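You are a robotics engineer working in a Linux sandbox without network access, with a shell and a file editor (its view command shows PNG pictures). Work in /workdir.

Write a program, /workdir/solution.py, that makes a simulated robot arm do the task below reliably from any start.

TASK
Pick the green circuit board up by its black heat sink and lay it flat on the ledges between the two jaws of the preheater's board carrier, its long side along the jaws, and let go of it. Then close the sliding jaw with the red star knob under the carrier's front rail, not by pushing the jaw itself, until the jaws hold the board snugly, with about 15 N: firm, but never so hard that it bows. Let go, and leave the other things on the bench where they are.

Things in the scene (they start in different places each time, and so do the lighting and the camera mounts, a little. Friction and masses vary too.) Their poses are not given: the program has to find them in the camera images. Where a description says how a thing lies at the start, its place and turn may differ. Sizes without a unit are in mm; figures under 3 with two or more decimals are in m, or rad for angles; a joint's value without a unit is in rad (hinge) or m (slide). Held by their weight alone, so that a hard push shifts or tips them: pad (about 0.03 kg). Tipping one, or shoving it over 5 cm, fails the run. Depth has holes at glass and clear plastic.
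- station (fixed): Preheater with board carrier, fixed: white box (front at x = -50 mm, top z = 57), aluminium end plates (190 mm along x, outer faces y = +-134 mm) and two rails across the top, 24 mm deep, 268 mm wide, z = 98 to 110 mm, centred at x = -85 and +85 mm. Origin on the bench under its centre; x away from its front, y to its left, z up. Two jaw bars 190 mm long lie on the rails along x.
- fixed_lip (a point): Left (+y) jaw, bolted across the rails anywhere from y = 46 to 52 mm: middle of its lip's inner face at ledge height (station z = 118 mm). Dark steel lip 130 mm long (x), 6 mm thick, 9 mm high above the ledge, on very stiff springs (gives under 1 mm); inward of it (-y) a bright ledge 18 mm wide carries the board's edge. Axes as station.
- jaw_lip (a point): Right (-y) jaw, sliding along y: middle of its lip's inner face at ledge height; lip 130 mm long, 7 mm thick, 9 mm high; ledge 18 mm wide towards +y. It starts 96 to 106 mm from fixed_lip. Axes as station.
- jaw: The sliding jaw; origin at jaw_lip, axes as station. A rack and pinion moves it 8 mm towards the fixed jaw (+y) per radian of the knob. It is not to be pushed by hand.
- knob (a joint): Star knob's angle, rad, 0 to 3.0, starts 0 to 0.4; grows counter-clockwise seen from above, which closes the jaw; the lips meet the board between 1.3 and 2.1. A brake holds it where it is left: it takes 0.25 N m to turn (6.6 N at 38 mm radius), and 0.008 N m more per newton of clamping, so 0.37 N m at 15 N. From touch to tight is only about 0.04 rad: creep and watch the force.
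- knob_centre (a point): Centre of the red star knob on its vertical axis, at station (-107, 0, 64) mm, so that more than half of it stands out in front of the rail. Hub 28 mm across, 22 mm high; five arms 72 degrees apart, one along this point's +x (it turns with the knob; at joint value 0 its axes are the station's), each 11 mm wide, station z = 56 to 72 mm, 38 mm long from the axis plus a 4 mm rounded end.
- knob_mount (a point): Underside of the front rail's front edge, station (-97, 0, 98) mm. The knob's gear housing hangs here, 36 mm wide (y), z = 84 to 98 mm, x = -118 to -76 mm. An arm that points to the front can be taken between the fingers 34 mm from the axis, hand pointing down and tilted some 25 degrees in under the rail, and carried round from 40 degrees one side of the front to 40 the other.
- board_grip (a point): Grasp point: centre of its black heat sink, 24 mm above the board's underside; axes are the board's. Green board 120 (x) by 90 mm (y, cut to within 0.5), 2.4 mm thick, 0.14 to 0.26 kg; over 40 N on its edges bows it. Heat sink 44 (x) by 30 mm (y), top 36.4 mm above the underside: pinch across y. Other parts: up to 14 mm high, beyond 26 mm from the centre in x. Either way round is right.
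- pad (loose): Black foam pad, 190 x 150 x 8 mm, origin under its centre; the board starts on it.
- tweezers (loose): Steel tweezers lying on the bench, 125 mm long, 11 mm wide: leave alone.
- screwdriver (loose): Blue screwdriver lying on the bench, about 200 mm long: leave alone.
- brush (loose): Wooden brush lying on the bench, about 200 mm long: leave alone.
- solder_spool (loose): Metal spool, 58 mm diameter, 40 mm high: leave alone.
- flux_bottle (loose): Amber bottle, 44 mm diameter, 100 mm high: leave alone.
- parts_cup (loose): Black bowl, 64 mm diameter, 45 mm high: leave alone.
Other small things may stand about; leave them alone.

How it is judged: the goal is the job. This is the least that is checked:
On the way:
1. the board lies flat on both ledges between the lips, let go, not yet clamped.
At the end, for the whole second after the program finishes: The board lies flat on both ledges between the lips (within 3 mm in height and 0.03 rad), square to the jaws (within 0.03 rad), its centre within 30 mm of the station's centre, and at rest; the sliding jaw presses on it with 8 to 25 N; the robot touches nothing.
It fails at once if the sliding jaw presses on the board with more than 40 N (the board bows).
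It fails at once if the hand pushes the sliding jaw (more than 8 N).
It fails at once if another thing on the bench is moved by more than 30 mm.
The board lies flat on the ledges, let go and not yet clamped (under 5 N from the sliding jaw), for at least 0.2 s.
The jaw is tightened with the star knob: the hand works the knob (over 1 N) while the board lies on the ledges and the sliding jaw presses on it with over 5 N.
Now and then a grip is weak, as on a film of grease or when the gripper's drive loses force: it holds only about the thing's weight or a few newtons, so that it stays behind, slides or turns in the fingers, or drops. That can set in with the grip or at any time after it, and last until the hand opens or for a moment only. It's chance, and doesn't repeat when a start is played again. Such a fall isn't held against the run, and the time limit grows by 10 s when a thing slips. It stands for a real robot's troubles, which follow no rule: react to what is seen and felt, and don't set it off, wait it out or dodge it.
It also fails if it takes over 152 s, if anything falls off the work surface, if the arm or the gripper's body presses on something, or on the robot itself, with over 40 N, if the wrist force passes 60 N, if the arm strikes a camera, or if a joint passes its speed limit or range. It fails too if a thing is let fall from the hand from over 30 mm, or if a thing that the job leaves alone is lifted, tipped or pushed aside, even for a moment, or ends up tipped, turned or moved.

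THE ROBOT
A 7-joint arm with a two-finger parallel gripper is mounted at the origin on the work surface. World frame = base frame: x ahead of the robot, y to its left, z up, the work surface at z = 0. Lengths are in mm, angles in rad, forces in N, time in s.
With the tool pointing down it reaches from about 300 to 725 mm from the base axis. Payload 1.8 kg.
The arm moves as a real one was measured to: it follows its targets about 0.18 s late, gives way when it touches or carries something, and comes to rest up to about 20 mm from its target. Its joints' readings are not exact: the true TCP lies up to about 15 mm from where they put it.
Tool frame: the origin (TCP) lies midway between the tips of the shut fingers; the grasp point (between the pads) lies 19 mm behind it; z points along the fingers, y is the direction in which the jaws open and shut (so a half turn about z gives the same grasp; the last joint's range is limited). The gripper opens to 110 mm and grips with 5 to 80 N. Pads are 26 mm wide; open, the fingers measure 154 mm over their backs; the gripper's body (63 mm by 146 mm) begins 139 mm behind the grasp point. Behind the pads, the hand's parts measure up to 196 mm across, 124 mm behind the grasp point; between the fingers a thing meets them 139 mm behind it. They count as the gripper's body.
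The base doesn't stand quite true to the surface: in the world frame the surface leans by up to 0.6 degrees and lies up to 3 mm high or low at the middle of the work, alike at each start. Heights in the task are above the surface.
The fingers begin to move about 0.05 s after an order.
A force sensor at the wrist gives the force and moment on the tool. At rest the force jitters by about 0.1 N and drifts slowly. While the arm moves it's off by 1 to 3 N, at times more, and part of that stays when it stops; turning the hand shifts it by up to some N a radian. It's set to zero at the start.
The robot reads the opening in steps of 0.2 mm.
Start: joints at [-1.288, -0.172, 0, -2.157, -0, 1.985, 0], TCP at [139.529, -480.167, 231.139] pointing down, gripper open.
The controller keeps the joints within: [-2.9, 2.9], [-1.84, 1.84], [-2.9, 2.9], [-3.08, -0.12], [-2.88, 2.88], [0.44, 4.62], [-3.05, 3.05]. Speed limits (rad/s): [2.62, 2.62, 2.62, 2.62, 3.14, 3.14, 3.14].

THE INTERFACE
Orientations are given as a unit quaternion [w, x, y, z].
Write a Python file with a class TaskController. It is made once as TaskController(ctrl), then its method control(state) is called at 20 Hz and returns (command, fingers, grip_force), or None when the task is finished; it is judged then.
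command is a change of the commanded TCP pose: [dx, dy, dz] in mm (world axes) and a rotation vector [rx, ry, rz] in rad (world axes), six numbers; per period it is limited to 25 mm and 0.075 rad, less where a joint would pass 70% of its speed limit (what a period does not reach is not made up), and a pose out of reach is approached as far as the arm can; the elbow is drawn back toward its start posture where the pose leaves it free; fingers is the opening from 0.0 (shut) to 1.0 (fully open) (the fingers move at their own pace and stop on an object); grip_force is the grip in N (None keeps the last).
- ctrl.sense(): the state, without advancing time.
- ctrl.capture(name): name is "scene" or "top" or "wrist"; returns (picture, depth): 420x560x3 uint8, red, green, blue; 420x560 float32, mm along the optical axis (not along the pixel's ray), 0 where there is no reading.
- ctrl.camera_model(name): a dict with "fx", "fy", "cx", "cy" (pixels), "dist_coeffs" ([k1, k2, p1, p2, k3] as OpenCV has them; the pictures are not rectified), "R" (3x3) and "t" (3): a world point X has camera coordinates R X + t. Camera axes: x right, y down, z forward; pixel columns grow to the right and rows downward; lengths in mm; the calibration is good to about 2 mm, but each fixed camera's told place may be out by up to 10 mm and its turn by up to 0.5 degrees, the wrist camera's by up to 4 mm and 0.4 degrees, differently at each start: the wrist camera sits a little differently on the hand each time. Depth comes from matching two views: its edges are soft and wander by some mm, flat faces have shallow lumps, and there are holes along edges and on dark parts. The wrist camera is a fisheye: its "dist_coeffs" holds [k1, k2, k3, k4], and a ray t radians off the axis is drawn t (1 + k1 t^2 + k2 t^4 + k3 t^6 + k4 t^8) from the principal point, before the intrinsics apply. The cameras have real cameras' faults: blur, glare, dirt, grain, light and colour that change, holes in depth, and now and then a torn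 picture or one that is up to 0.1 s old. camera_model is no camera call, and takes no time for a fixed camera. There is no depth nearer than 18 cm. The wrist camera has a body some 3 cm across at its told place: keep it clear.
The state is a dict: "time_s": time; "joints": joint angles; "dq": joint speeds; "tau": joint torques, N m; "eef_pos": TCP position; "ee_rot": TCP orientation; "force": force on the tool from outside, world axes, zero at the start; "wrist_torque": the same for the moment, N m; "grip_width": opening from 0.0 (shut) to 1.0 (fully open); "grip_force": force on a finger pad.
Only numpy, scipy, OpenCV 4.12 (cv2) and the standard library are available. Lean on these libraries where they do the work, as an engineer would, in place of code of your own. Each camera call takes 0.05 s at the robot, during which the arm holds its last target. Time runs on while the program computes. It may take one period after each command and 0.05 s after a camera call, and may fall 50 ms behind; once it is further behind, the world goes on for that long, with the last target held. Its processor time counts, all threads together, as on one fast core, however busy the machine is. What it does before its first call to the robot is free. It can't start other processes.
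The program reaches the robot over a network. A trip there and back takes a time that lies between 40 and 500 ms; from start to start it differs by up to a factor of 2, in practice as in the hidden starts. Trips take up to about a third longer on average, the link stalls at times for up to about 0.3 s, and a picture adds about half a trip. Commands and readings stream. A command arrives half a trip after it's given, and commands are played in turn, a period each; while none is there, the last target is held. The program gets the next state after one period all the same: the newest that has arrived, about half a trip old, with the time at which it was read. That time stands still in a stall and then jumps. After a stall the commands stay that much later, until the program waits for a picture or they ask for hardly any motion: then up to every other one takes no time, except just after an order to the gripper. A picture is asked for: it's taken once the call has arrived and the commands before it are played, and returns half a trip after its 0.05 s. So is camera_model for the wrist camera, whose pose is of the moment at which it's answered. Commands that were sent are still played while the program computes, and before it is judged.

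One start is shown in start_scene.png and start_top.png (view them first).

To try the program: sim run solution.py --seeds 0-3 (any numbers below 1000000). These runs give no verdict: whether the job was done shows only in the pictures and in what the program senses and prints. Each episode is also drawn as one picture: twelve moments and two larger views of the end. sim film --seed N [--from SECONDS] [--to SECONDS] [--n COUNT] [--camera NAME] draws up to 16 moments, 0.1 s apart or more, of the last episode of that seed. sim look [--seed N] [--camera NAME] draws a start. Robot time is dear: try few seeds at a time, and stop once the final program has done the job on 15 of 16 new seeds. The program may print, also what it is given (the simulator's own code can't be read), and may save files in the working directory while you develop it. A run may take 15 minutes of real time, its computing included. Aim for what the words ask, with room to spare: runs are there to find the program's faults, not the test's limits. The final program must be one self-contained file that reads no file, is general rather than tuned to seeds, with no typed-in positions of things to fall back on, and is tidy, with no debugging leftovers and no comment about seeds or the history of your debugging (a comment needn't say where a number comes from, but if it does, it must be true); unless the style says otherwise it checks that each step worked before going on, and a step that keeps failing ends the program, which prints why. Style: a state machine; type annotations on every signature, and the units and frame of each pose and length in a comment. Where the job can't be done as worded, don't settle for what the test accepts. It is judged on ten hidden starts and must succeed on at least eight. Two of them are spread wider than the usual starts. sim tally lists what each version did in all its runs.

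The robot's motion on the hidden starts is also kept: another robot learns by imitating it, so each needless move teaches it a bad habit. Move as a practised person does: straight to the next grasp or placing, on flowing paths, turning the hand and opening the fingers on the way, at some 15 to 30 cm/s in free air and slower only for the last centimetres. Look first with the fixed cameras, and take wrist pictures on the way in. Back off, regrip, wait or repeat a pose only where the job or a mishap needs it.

```bash
cd /workdir; ls -la; sim --help; nproc; python3 -V
```

View /workdir/start_scene.png

View /workdir/start_top.png

```text
total 616
drwxr-xr-x  3 agent agent   4096 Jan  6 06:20 .
drwxr-xr-x 23 root  root    4096 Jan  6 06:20 ..
drwxr-xr-x  2 agent agent   4096 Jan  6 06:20 pics
-rw-r--r--  1 agent agent 341208 Jan  1  1970 start_scene.png
-rw-r--r--  1 agent agent 271115 Jan  1  1970 start_top.png
usage: sim [-h] {run,look,film,tally} ...

positional arguments:
  {run,look,film,tally}

options:
  -h, --help            show this help message and exit
4
Python 3.13.15
```

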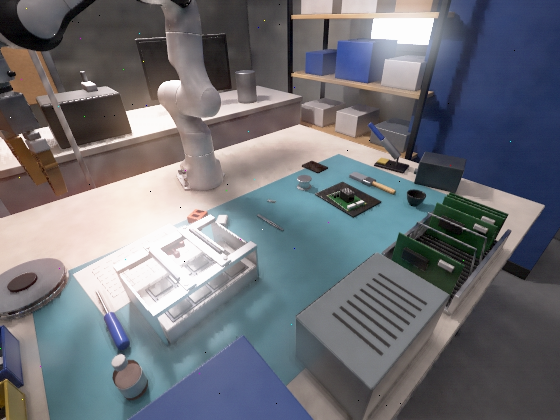

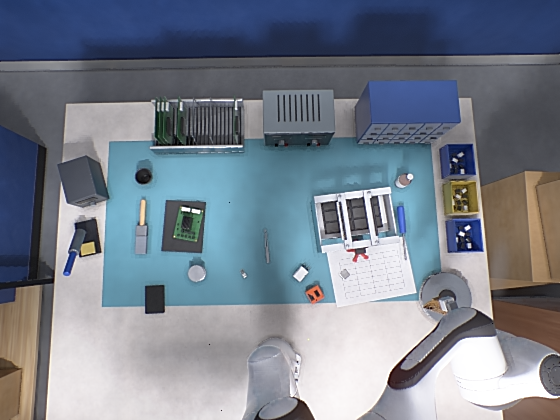

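```bash
cd /workdir; for c in run look film tally; do sim $c --help; done; ls pics; python3 -c "import cv2,scipy,numpy;print(cv2.__version__,scipy.__version__,numpy.__version__)"; python3 -c "import matplotlib"; sim look --seed 1; sim look --seed 1 --camera wrist
```

```text
usage: sim run [-h] [--seeds SEEDS] [--film] program

positional arguments:
  program

options:
  -h, --help     show this help message and exit
  --seeds SEEDS
  --film
usage: sim look [-h] [--seed SEED] [--camera CAMERA]

options:
  -h, --help       show this help message and exit
  --seed SEED
  --camera CAMERA
usage: sim film [-h] [--seed SEED] [--from START] [--to STOP] [--n N]
                [--camera CAMERA]

options:
  -h, --help       show this help message and exit
  --seed SEED
  --from START
  --to STOP
  --n N
  --camera CAMERA
usage: sim tally [-h] [program]

positional arguments:
  program

options:
  -h, --help  show this help message and exit
4.12.0 1.16.1 2.3.5
picture: /workdir/pics/look_1.png
picture: /workdir/pics/look_2.png
Traceback (most recent call last):
  File "<string>", line 1, in <module>
    import matplotlib
ModuleNotFoundError: No module named 'matplotlib'
```

View /workdir/pics/look_1.png

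View /workdir/pics/look_2.png

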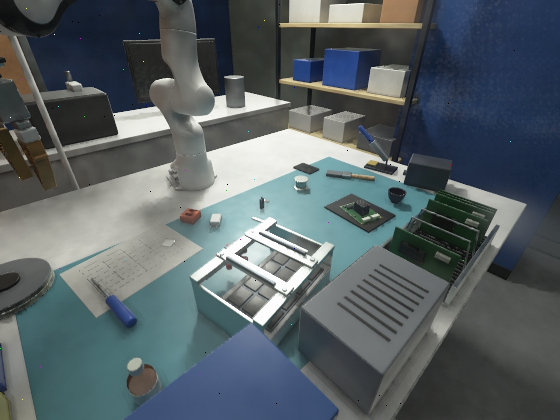

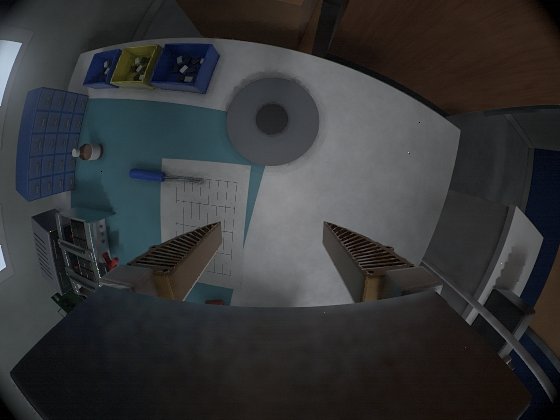

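```bash
cd /workdir; mkdir -p dev data; cat > dev/cap.py <<'E'
import pickle, time, numpy as np
class TaskController:
    def __init__(s, ctrl):
        s.c=ctrl
    def control(s, st):
        d={'st':st}
        for n in ('top','scene','wrist'):
            d[n]=(s.c.capture(n), s.c.camera_model(n)); print(n, s.c.sense()['time_s'])
        d['top2']=(s.c.capture('top'), s.c.camera_model('top'))
        print(st); print({n:d[n][1] for n in ('top','scene','wrist')})
        pickle.dump(d,open('/workdir/data/cap_%d.pkl'%(time.time()*1000),'wb'))
        return None
E
time sim run dev/cap.py --seeds 0-7 > cap.log; head -60 cap.log; ls data pics
```

```text
seed 0: ran (4.37 s)
  peaks (forces smoothed over 0.04 s; joint_speed as a share of its limit): {'wrist_N': 0.04, 'joint_speed': 0.0}
  printed:
    top 0.4417
    scene 1.075
    wrist 2.175
    {'time_s': 0.0, 'joints': array([-1.28800787e+00, -1.72938841e-01,  1.52567694e-05, -2.16019589e+00,
            5.66005657e-09,  1.98522766e+00,  1.50000375e-05]), 'dq': array([-0.00091212,  0.00012573, -0.00083109,  0.00040042,  0.00021072,
            0.00127468,  0.00016712]), 'tau': array([-1.32430523e-02, -2.74218866e+01, -1.62994991e-01,  2.53881450e+01,
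            7.59008042e-01,  2.68836363e+00,  2.02530763e-02]), 'eef_pos': array([ 139.17180192, -478.92591789,  230.11525502]), 'ee_rot': array([-6.08163808e-04,  7.99697800e-01, -6.00401865e-01, -8.12243595e-04]), 'force': array([0., 0., 0.]), 'wrist_torque': array([-0.00312758, -0.00202303, -0.00470438]), 'grip_force': 0.0, 'grip_width': 1.0}
    {'top': {'fx': 339.99875, 'fy': 339.955, 'cx': 275.39625, 'cy': 213.56875, 'dist_coeffs': array([-0.04981,  0.05189, -0.00034,  0.00079, -0.01515]), 'R': array([[-0.0101938 , -0.99989041,  0.01073554],
           [-0.99293737,  0.00885267, -0.11830899],
           [ 0.11820098, -0.01186574, -0.99291879]]), 't': array([  -3.73864504,  501.12463568, 1179.13439874])}, 'scene': {'fx': 286.9611111111111, 'fy': 286.9611111111111, 'cx': 279.5, 'cy': 209.5, 'dist_coeffs': array([-0.0058,  0.0002,  0.    ,  0.    ,  0.    ]), 'R': array([[ 0.66985332,  0.74249104, -0.00189022],
           [ 0.43184583, -0.39166683, -0.81246924],
           [-0.60399147,  0.54341894, -0.58300099]]), 't': array([-324.73659009, -128.29640746, 1184.24316999])}, 'wrist': {'fx': 216.4995, 'fy': 216.559, 'cx': 278.4185, 'cy': 210.858, 'dist_coeffs': array([-2.369e-02,  2.620e-03, -2.030e-03,  9.000e-05]), 'R': array([[-0.96033643, -0.27883911,  0.00164144],
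           [-0.27230333,  0.93906187,  0.2097944 ],
           [-0.0600403 ,  0.20102623, -0.97774415]]), 't': array([ -4.93640599, 461.24055195, 559.86141953])}}
seed 1: ran (4.99 s)
  peaks (forces smoothed over 0.04 s; joint_speed as a share of its limit): {'wrist_N': 0.05, 'joint_speed': 0.0}
  printed:
    top 0.5167
    scene 1.3583
    wrist 2.6667
    {'time_s': 0.0, 'joints': array([-1.28799824e+00, -1.72930021e-01,  1.83627893e-06, -2.16020547e+00,
            2.72411260e-06,  1.98525312e+00, -4.02103768e-06]), 'dq': array([-0.00079054,  0.0004345 ,  0.00075514,  0.00111967,  0.00031508,
            0.00064359,  0.00040532]), 'tau': array([-9.16137691e-03, -2.73915151e+01, -1.48394284e-01,  2.54242990e+01,
            7.86062625e-01,  2.70002842e+00,  1.97775396e-02]), 'eef_pos': array([ 139.17212406, -478.92984337,  230.10855876]), 'ee_rot': array([-6.07972725e-04,  7.99702104e-01, -6.00396137e-01, -8.07975483e-04]), 'force': array([0., 0., 0.]), 'wrist_torque': array([ 0.00464233, -0.01062143,  0.00314246]), 'grip_force': 0.0, 'grip_width': 1.0}
    {'top': {'fx': 339.99875, 'fy': 339.955, 'cx': 275.39625, 'cy': 213.56875, 'dist_coeffs': array([-0.04981,  0.05189, -0.00034,  0.00079, -0.01515]), 'R': array([[-0.01989917, -0.99979698,  0.00316549],
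           [-0.99160518,  0.01933134, -0.12784938],
           [ 0.12776223, -0.00568301, -0.99178854]]), 't': array([  20.78770728,  492.04480629, 1194.80115852])}, 'scene': {'fx': 286.9611111111111, 'fy': 286.9611111111111, 'cx': 279.5, 'cy': 209.5, 'dist_coeffs': array([-0.0058,  0.0002,  0.    ,  0.    ,  0.    ]), 'R': array([[ 0.68679907,  0.72683074,  0.00491022],
           [ 0.39928663, -0.37163301, -0.83812833],
           [-0.60735264,  0.57758634, -0.54545101]]), 't': array([-340.52818936, -116.74822673, 1172.85323114])}, 'wrist': {'fx': 216.4995, 'fy': 216.559, 'cx': 278.4185, 'cy': 210.858, 'dist_coeffs': array([-2.369e-02,  2.620e-03, -2.030e-03,  9.000e-05]), 'R': array([[-0.96033646, -0.278839  ,  0.00164167],
           [-0.27230317,  0.9390619 ,  0.20979451],
           [-0.06004052,  0.20102628, -0.97774412]]), 't': array([ -4.93390191, 461.24019294, 559.86370316])}}
seed 2: ran (4.48 s)
  peaks (forces smoothed over 0.04 s; joint_speed as a share of its limit): {'wrist_N': 0.05, 'joint_speed': 0.0}
  printed:
    top 0.4667
    scene 1.1333
    wrist 2.275
    {'time_s': 0.0, 'joints': array([-1.28798529e+00, -1.72929692e-01,  8.02557006e-06, -2.16019679e+00,
           -7.74576283e-06,  1.98526084e+00,  2.39228890e-06]), 'dq': array([ 0.00043757,  0.00076622,  0.00035572, -0.00020571,  0.00021245,
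            0.00021937,  0.00014832]), 'tau': array([-1.37909665e-02, -2.74193927e+01, -1.93786953e-01,  2.53878138e+01,
            7.67328649e-01,  2.69042490e+00, -1.25985473e-02]), 'eef_pos': array([ 139.1800725 , -478.93417274,  230.11316483]), 'ee_rot': array([-5.98881436e-04,  7.99707173e-01, -6.00389400e-01, -8.04751870e-04]), 'force': array([0., 0., 0.]), 'wrist_torque': array([ 0.00116915,  0.00609955, -0.00332204]), 'grip_force': 0.0, 'grip_width': 1.0}
    {'top': {'fx': 339.99875, 'fy': 339.955, 'cx': 275.39625, 'cy': 213.56875, 'dist_coeffs': array([-0.04981,  0.05189, -0.00034,  0.00079, -0.01515]), 'R': array([[ 0.01380234, -0.99930352,  0.03466942],
           [-0.99207727, -0.01801601, -0.12433066],
           [ 0.12486868, -0.03267869, -0.99163497]]), 't': array([ -15.26635675,  504.75759385, 1204.29566011])}, 'scene': {'fx': 286.9611111111111, 'fy': 286.9611111111111, 'cx': 279.5, 'cy': 209.5, 'dist_coeffs': array([-0.0058,  0.0002,  0.    ,  0.    ,  0.    ]), 'R': array([[ 0.65928791,  0.75154645, -0.02274638],
           [ 0.42454958, -0.39706001, -0.81369589],
           [-0.62056193,  0.52680289, -0.58084559]]), 't': array([-317.23632674, -141.66326667, 1187.59976278])}, 'wrist': {'fx': 216.4995, 'fy': 216.559, 'cx': 278.4185, 'cy': 210.858, 'dist_coeffs': array([-2.369e-02,  2.620e-03, -2.030e-03,  9.000e-05]), 'R': array([[-0.96033642, -0.27883914,  0.00164162],
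           [-0.27230333,  0.93906187,  0.20979441],
           [-0.06004047,  0.2010262 , -0.97774414]]), 't': array([ -4.92837512, 461.23622287, 559.86423705])}}
seed 3: ran (5.3 s)
  peaks (forces smoothed over 0.04 s; joint_speed as a share of its limit): {'wrist_N': 0.05, 'joint_speed': 0.0}
  printed:
    top 0.5917
    scene 1.5583
    wrist 2.925
    {'time_s': 0.0, 'joints': array([-1.28799462e+00, -1.72931424e-01, -1.58608423e-06, -2.16019788e+00,
            1.56759989e-05,  1.98524805e+00,  5.42677642e-06]), 'dq': array([ 3.58539922e-06,  9.30312525e-04, -3.06604284e-04, -1.21314766e-05,
           -1.90357736e-04, -4.93374236e-04,  3.98931074e-05]), 'tau': array([ 1.70440643e-02, -2.74064230e+01, -1.77930306e-01,  2.53600769e+01,
data:
cap_1799216493768.pkl
cap_1799216495466.pkl
cap_1799216496143.pkl
cap_1799216496814.pkl
cap_1799216504876.pkl
cap_1799216507749.pkl
cap_1799216508308.pkl
cap_1799216508886.pkl

pics:
look_1.png
look_2.png

real	0m27.240s
user	0m0.045s
sys	0m0.016s
```

```bash
cd /workdir; grep -v "^    [ {]" cap.log | tail -42; cat > dev/show.py <<'E'
import pickle,glob,cv2,numpy as np
fs=sorted(glob.glob('data/cap_*.pkl'))
ims=[];ds=[]
for f in fs:
    d=pickle.load(open(f,'rb'))
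    (im,dp),m=d['top']
    print(f,m['t'], -m['R'].T@m['t'])
    ims.append(cv2.resize(im[120:330,90:480,::-1],None,fx=2,fy=2,interpolation=cv2.INTER_CUBIC))
    v,u=np.mgrid[:420,:560]
    K=np.array([[m['fx'],0,m['cx']],[0,m['fy'],m['cy']],[0,0,1]])
    xy=cv2.undistortPoints(np.stack([u,v],-1).reshape(-1,1,2).astype(float),K,m['dist_coeffs']).reshape(420,560,2)
    P=(np.dstack([xy*dp[...,None],dp])-m['t'])@m['R']
    z=cv2.applyColorMap(np.clip((P[...,2]+20)*1.6,0,255).astype(np.uint8),cv2.COLORMAP_TURBO); z[dp==0]=0
    ds.append(cv2.resize(z[120:330,90:480],None,fx=2,fy=2,interpolation=cv2.INTER_NEAREST))
g=lambda L:np.vstack([np.hstack(L[i:i+2]) for i in range(0,len(L),2)])
cv2.imwrite('pics/a.png',g(ims));cv2.imwrite('pics/b.png',g(ds))
from scipy.spatial.transform import Rotation as Ro
st=d['st'];m=d['wrist'][1];q=st['ee_rot'];R=Ro.from_quat(q,scalar_first=True).as_matrix()
print(R.T@m['R'].T, R.T@(-m['R'].T@m['t']-st['eef_pos']),R)
E
python3 dev/show.py
```

View /workdir/pics/a.png

View /workdir/pics/b.png

```text
  peaks (forces smoothed over 0.04 s; joint_speed as a share of its limit): {'wrist_N': 0.05, 'joint_speed': 0.0}
  printed:
    top 0.5167
    scene 1.3583
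    wrist 2.6667
seed 2: ran (4.48 s)
  peaks (forces smoothed over 0.04 s; joint_speed as a share of its limit): {'wrist_N': 0.05, 'joint_speed': 0.0}
  printed:
    top 0.4667
    scene 1.1333
    wrist 2.275
seed 3: ran (5.3 s)
  peaks (forces smoothed over 0.04 s; joint_speed as a share of its limit): {'wrist_N': 0.05, 'joint_speed': 0.0}
  printed:
    top 0.5917
    scene 1.5583
    wrist 2.925
seed 4: ran (3.93 s)
  peaks (forces smoothed over 0.04 s; joint_speed as a share of its limit): {'wrist_N': 0.04, 'joint_speed': 0.0}
  printed:
    top 0.4167
    scene 0.9417
    wrist 1.8417
seed 5: ran (5.28 s)
  peaks (forces smoothed over 0.04 s; joint_speed as a share of its limit): {'wrist_N': 0.05, 'joint_speed': 0.0}
  printed:
    top 0.6
    scene 1.4667
    wrist 2.8667
seed 6: ran (5.23 s)
  peaks (forces smoothed over 0.04 s; joint_speed as a share of its limit): {'wrist_N': 0.05, 'joint_speed': 0.0}
  printed:
    top 0.5667
    scene 1.4667
    wrist 2.8417
seed 7: ran (3.99 s)
  peaks (forces smoothed over 0.04 s; joint_speed as a share of its limit): {'wrist_N': 0.04, 'joint_speed': 0.0}
  printed:
    top 0.425
    scene 1.0583
    wrist 1.9667
8 run
data/cap_1799216493768.pkl [  20.78770728  492.04480629 1194.80115852] [ 335.67738103   18.06167264 1247.83191994]
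data/cap_1799216495466.pkl [  -3.73864504  501.12463568 1179.13439874] [ 358.17242171    5.81677673 1230.11238904]
data/cap_1799216496143.pkl [ -15.26635675  504.75759385 1204.29566011] [ 350.59044312   33.19280148 1257.5078156 ]
data/cap_1799216496814.pkl [   3.8603176   478.65684699 1218.59681073] [ 363.15435362   16.64499763 1257.7548751 ]
data/cap_1799216504876.pkl [   8.50328404  497.39600707 1194.98470571] [ 337.54971977    4.39357954 1249.60170603]
data/cap_1799216507749.pkl [   2.6410729   487.23011701 1190.63012898] [ 347.73008145   28.51219806 1238.25325005]
data/cap_1799216508308.pkl [ -19.30500964  499.93869974 1198.32473125] [ 373.11520527    3.56228882 1243.81103956]
data/cap_1799216508886.pkl [5.41154268e-01 4.94350500e+02 1.17719656e+03] [ 331.50311996    6.38466424 1232.97987142]
[[-2.09716562e-04 -9.78173076e-01 -2.07791699e-01]
 [ 9.99998624e-01 -5.47046774e-04  1.56594394e-03]
 [-1.64543598e-03 -2.07791085e-01  9.78171845e-01]] [  69.2503941     4.31080683 -220.68921893] [[ 2.79037071e-01 -9.60280163e-01 -5.67461363e-04]
 [-9.60278145e-01 -2.79037648e-01  1.96838761e-03]
 [-2.04854666e-03 -4.33236895e-06 -9.99997902e-01]]
```

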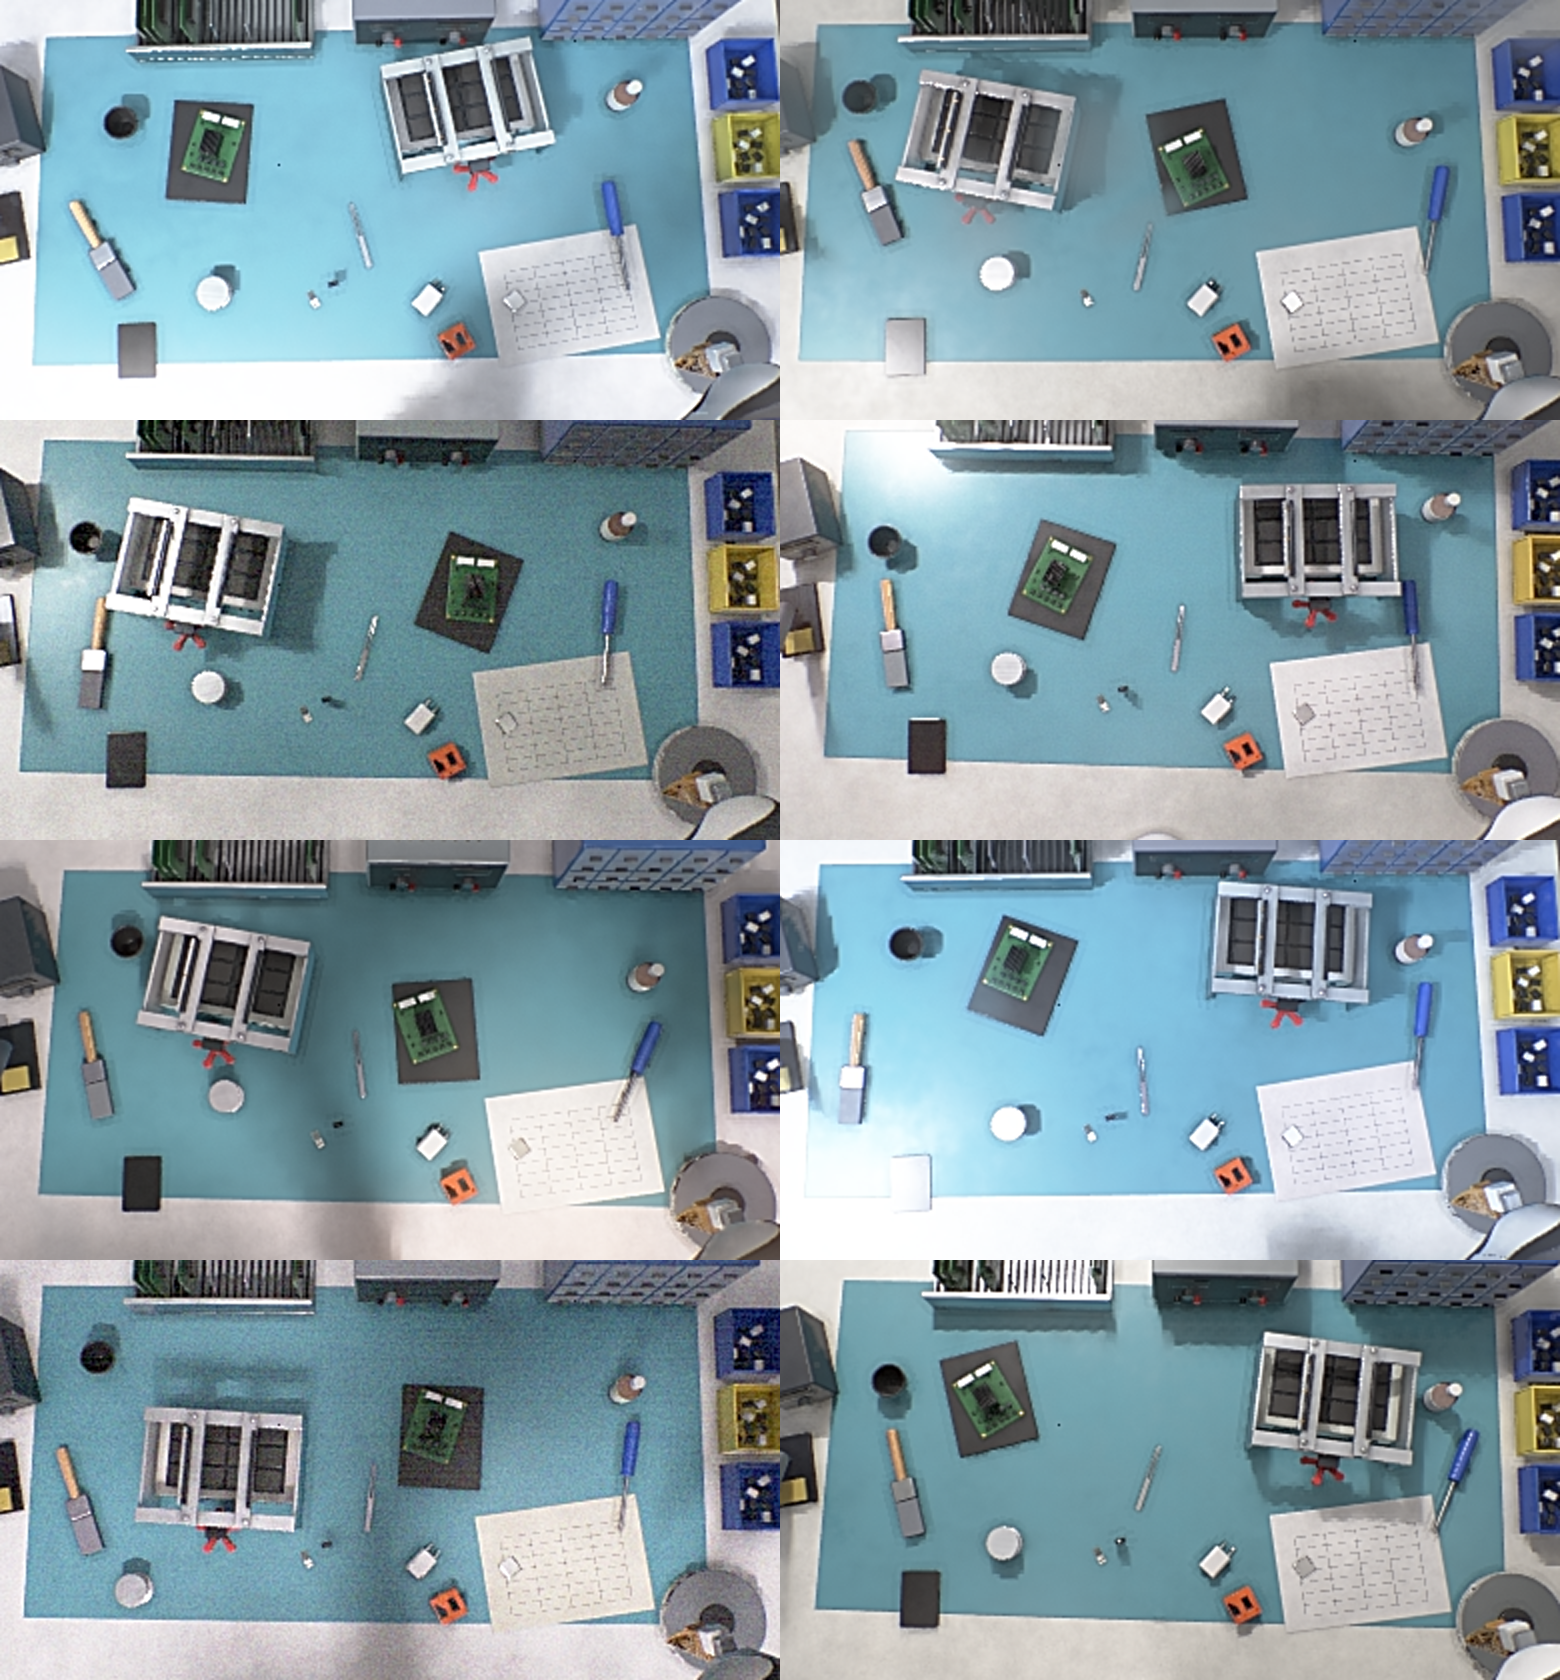

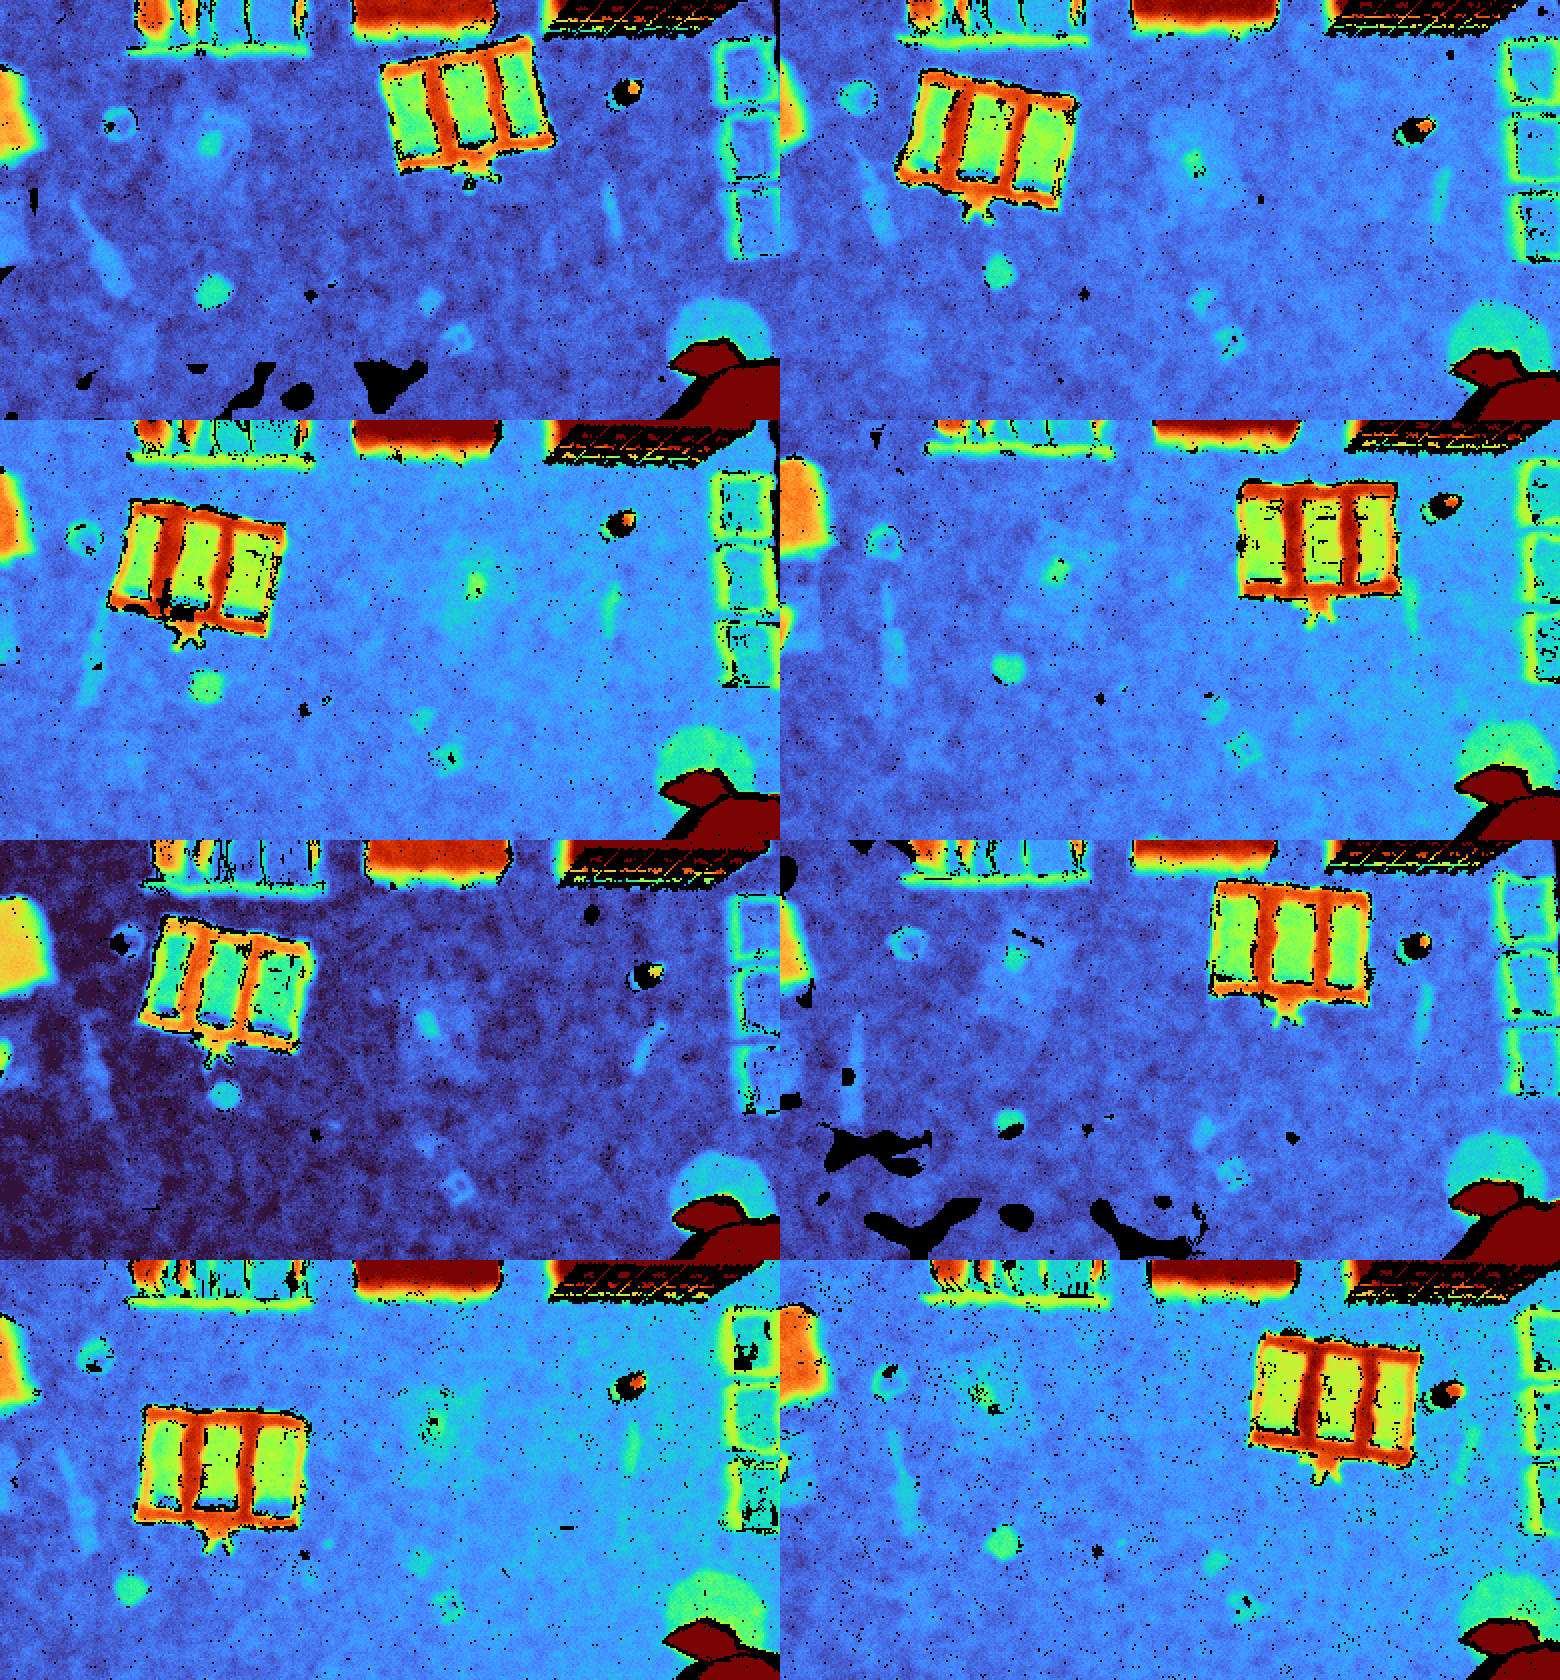

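```bash
cd /workdir; cat > dev/base.py <<'E'
import math, cv2, numpy as np
from scipy.spatial.transform import Rotation
from scipy import optimize, ndimage
def pose(R=np.eye(3),p=(0,0,0)):
    T=np.eye(4);T[:3,:3]=R;T[:3,3]=p;return T
def rz(a): return Rotation.from_rotvec([0,0,a]).as_matrix()
def ry(a): return Rotation.from_rotvec([0,a,0]).as_matrix()
def apply(T,P): return np.asarray(P,float)@T[:3,:3].T+T[:3,3]
def K(m): return np.array([[m['fx'],0,m['cx']],[0,m['fy'],m['cy']],[0,0,1]])
def cloud(dp,m):
    v,u=np.mgrid[:420,:560]
    xy=cv2.undistortPoints(np.stack([u,v],-1).reshape(-1,1,2).astype(float),K(m),m['dist_coeffs']).reshape(420,560,2)
    return (np.dstack([xy*dp[...,None],dp])-m['t'])@m['R'], np.dstack([xy,np.ones_like(dp)])@m['R']
def coarse(im,dp,m):
    P,rays=cloud(dp,m); C=-m['R'].T@m['t']
    ok=(dp>0)&(P[...,0]>250)&(P[...,0]<800)&(abs(P[...,1])<550)
    sel=ok&(abs(P[...,2])<30); Q=P[sel]
    for tol in (20,10,6,5):
        A=np.c_[Q[:,:2],np.ones(len(Q))]; c=np.linalg.lstsq(A,Q[:,2],rcond=None)[0]; Q=Q[abs(A@c-Q[:,2])<tol]
    h=P[...,2]-(P[...,0]*c[0]+P[...,1]*c[1]+c[2])
    cell=4; n=(200,300)
    def grid(mask):
        g=np.zeros(n,np.float32); q=P[mask]; i=((q[:,0]-150)/cell).astype(int); j=((q[:,1]+600)/cell).astype(int)
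        k=(i>=0)&(i<n[0])&(j>=0)&(j<n[1]); g[i[k],j[k]]=1; return g
    G=grid((dp>0)&(h>92)&(h<140))
    best=(-1,)
    r=np.arange(-45,46)*cell; X,Y=np.meshgrid(r,r,indexing='ij')
    for a in np.radians(np.arange(-90,90,2)):
        x=X*np.cos(a)+Y*np.sin(a); y=-X*np.sin(a)+Y*np.cos(a)
        t=((abs(abs(x)-85)<12)&(abs(y)<134))|((abs(x)<95)&(abs(abs(y)-50)<15))|((x>-118)&(x<-90)&(abs(y)<18))
        s=cv2.matchTemplate(G,t.astype(np.float32),cv2.TM_CCOEFF_NORMED)
        _,v,_,l=cv2.minMaxLoc(s)
        if v>best[0]: best=(v,150+(l[1]+45.5)*cell,-600+(l[0]+45.5)*cell,a)
    f=cv2.GaussianBlur(im,(0,0),0.8).astype(float)
    g=(f[...,1]-np.maximum(f[...,0],f[...,2]))/(f[...,1]+10)
    mk=((g>0.15)&(h<35)&ok).astype(np.uint8)
    mk=cv2.morphologyEx(mk,cv2.MORPH_CLOSE,np.ones((5,5)))
    N,L,S,_=cv2.connectedComponentsWithStats(mk)
    k=1+np.argmax(S[1:,4]); d=rays[L==k]; q=C+d*((10-C[2])/d[:,2:])
    (cx,cy),(w,hh),ang=cv2.minAreaRect(q[:,:2].astype(np.float32))
    if w<hh: ang+=90
    return best,(cx,cy,(math.radians(ang)+np.pi/2)%np.pi-np.pi/2,max(w,hh),min(w,hh)),c
if __name__=='__main__':
    import pickle,glob,time
    np.set_printoptions(precision=3,suppress=True)
    for f in sorted(glob.glob('data/cap_*.pkl')):
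        d=pickle.load(open(f,'rb'));(im,dp),m=d['top'];t=time.time();print(*map(np.array,coarse(im,dp,m)),time.time()-t)
E
python3 dev/base.py
```

```text
[   0.599  624.    -158.       0.175] [576.78  304.606  -0.29  104.379  89.627] [ 0.002 -0.001 -4.516] 0.44558119773864746
[  0.779 580.    270.     -0.209] [534.854 -88.262   0.403 106.103  89.329] [ 0.    -0.008  2.261] 0.25296616554260254
[  0.728 564.    298.     -0.175] [ 538.674 -194.73    -0.096  107.622   92.888] [ 0.007 -0.007  5.596] 0.31900453567504883
[   0.779  596.    -270.       0.035] [530.431 194.309  -0.429 105.911  88.385] [-0.    -0.014  7.41 ] 0.2673017978668213
[  0.751 568.    274.     -0.175] [499.716 -87.099   0.324 105.971  90.933] [  0.001  -0.009 -11.386] 0.29245591163635254
[   0.682  624.    -250.      -0.105] [596.148 213.611  -0.359  86.532  29.505] [ 0.003 -0.009 -3.096] 0.24770545959472656
[  0.794 456.    246.     -0.035] [ 541.29  -126.693   -0.308  109.137   94.61 ] [ 0.002 -0.016  8.243] 0.2590155601501465
[   0.797  576.    -294.      -0.105] [572.168 316.887   0.575 108.394  90.586] [ 0.01  -0.009  5.491] 0.2700624465942383
```

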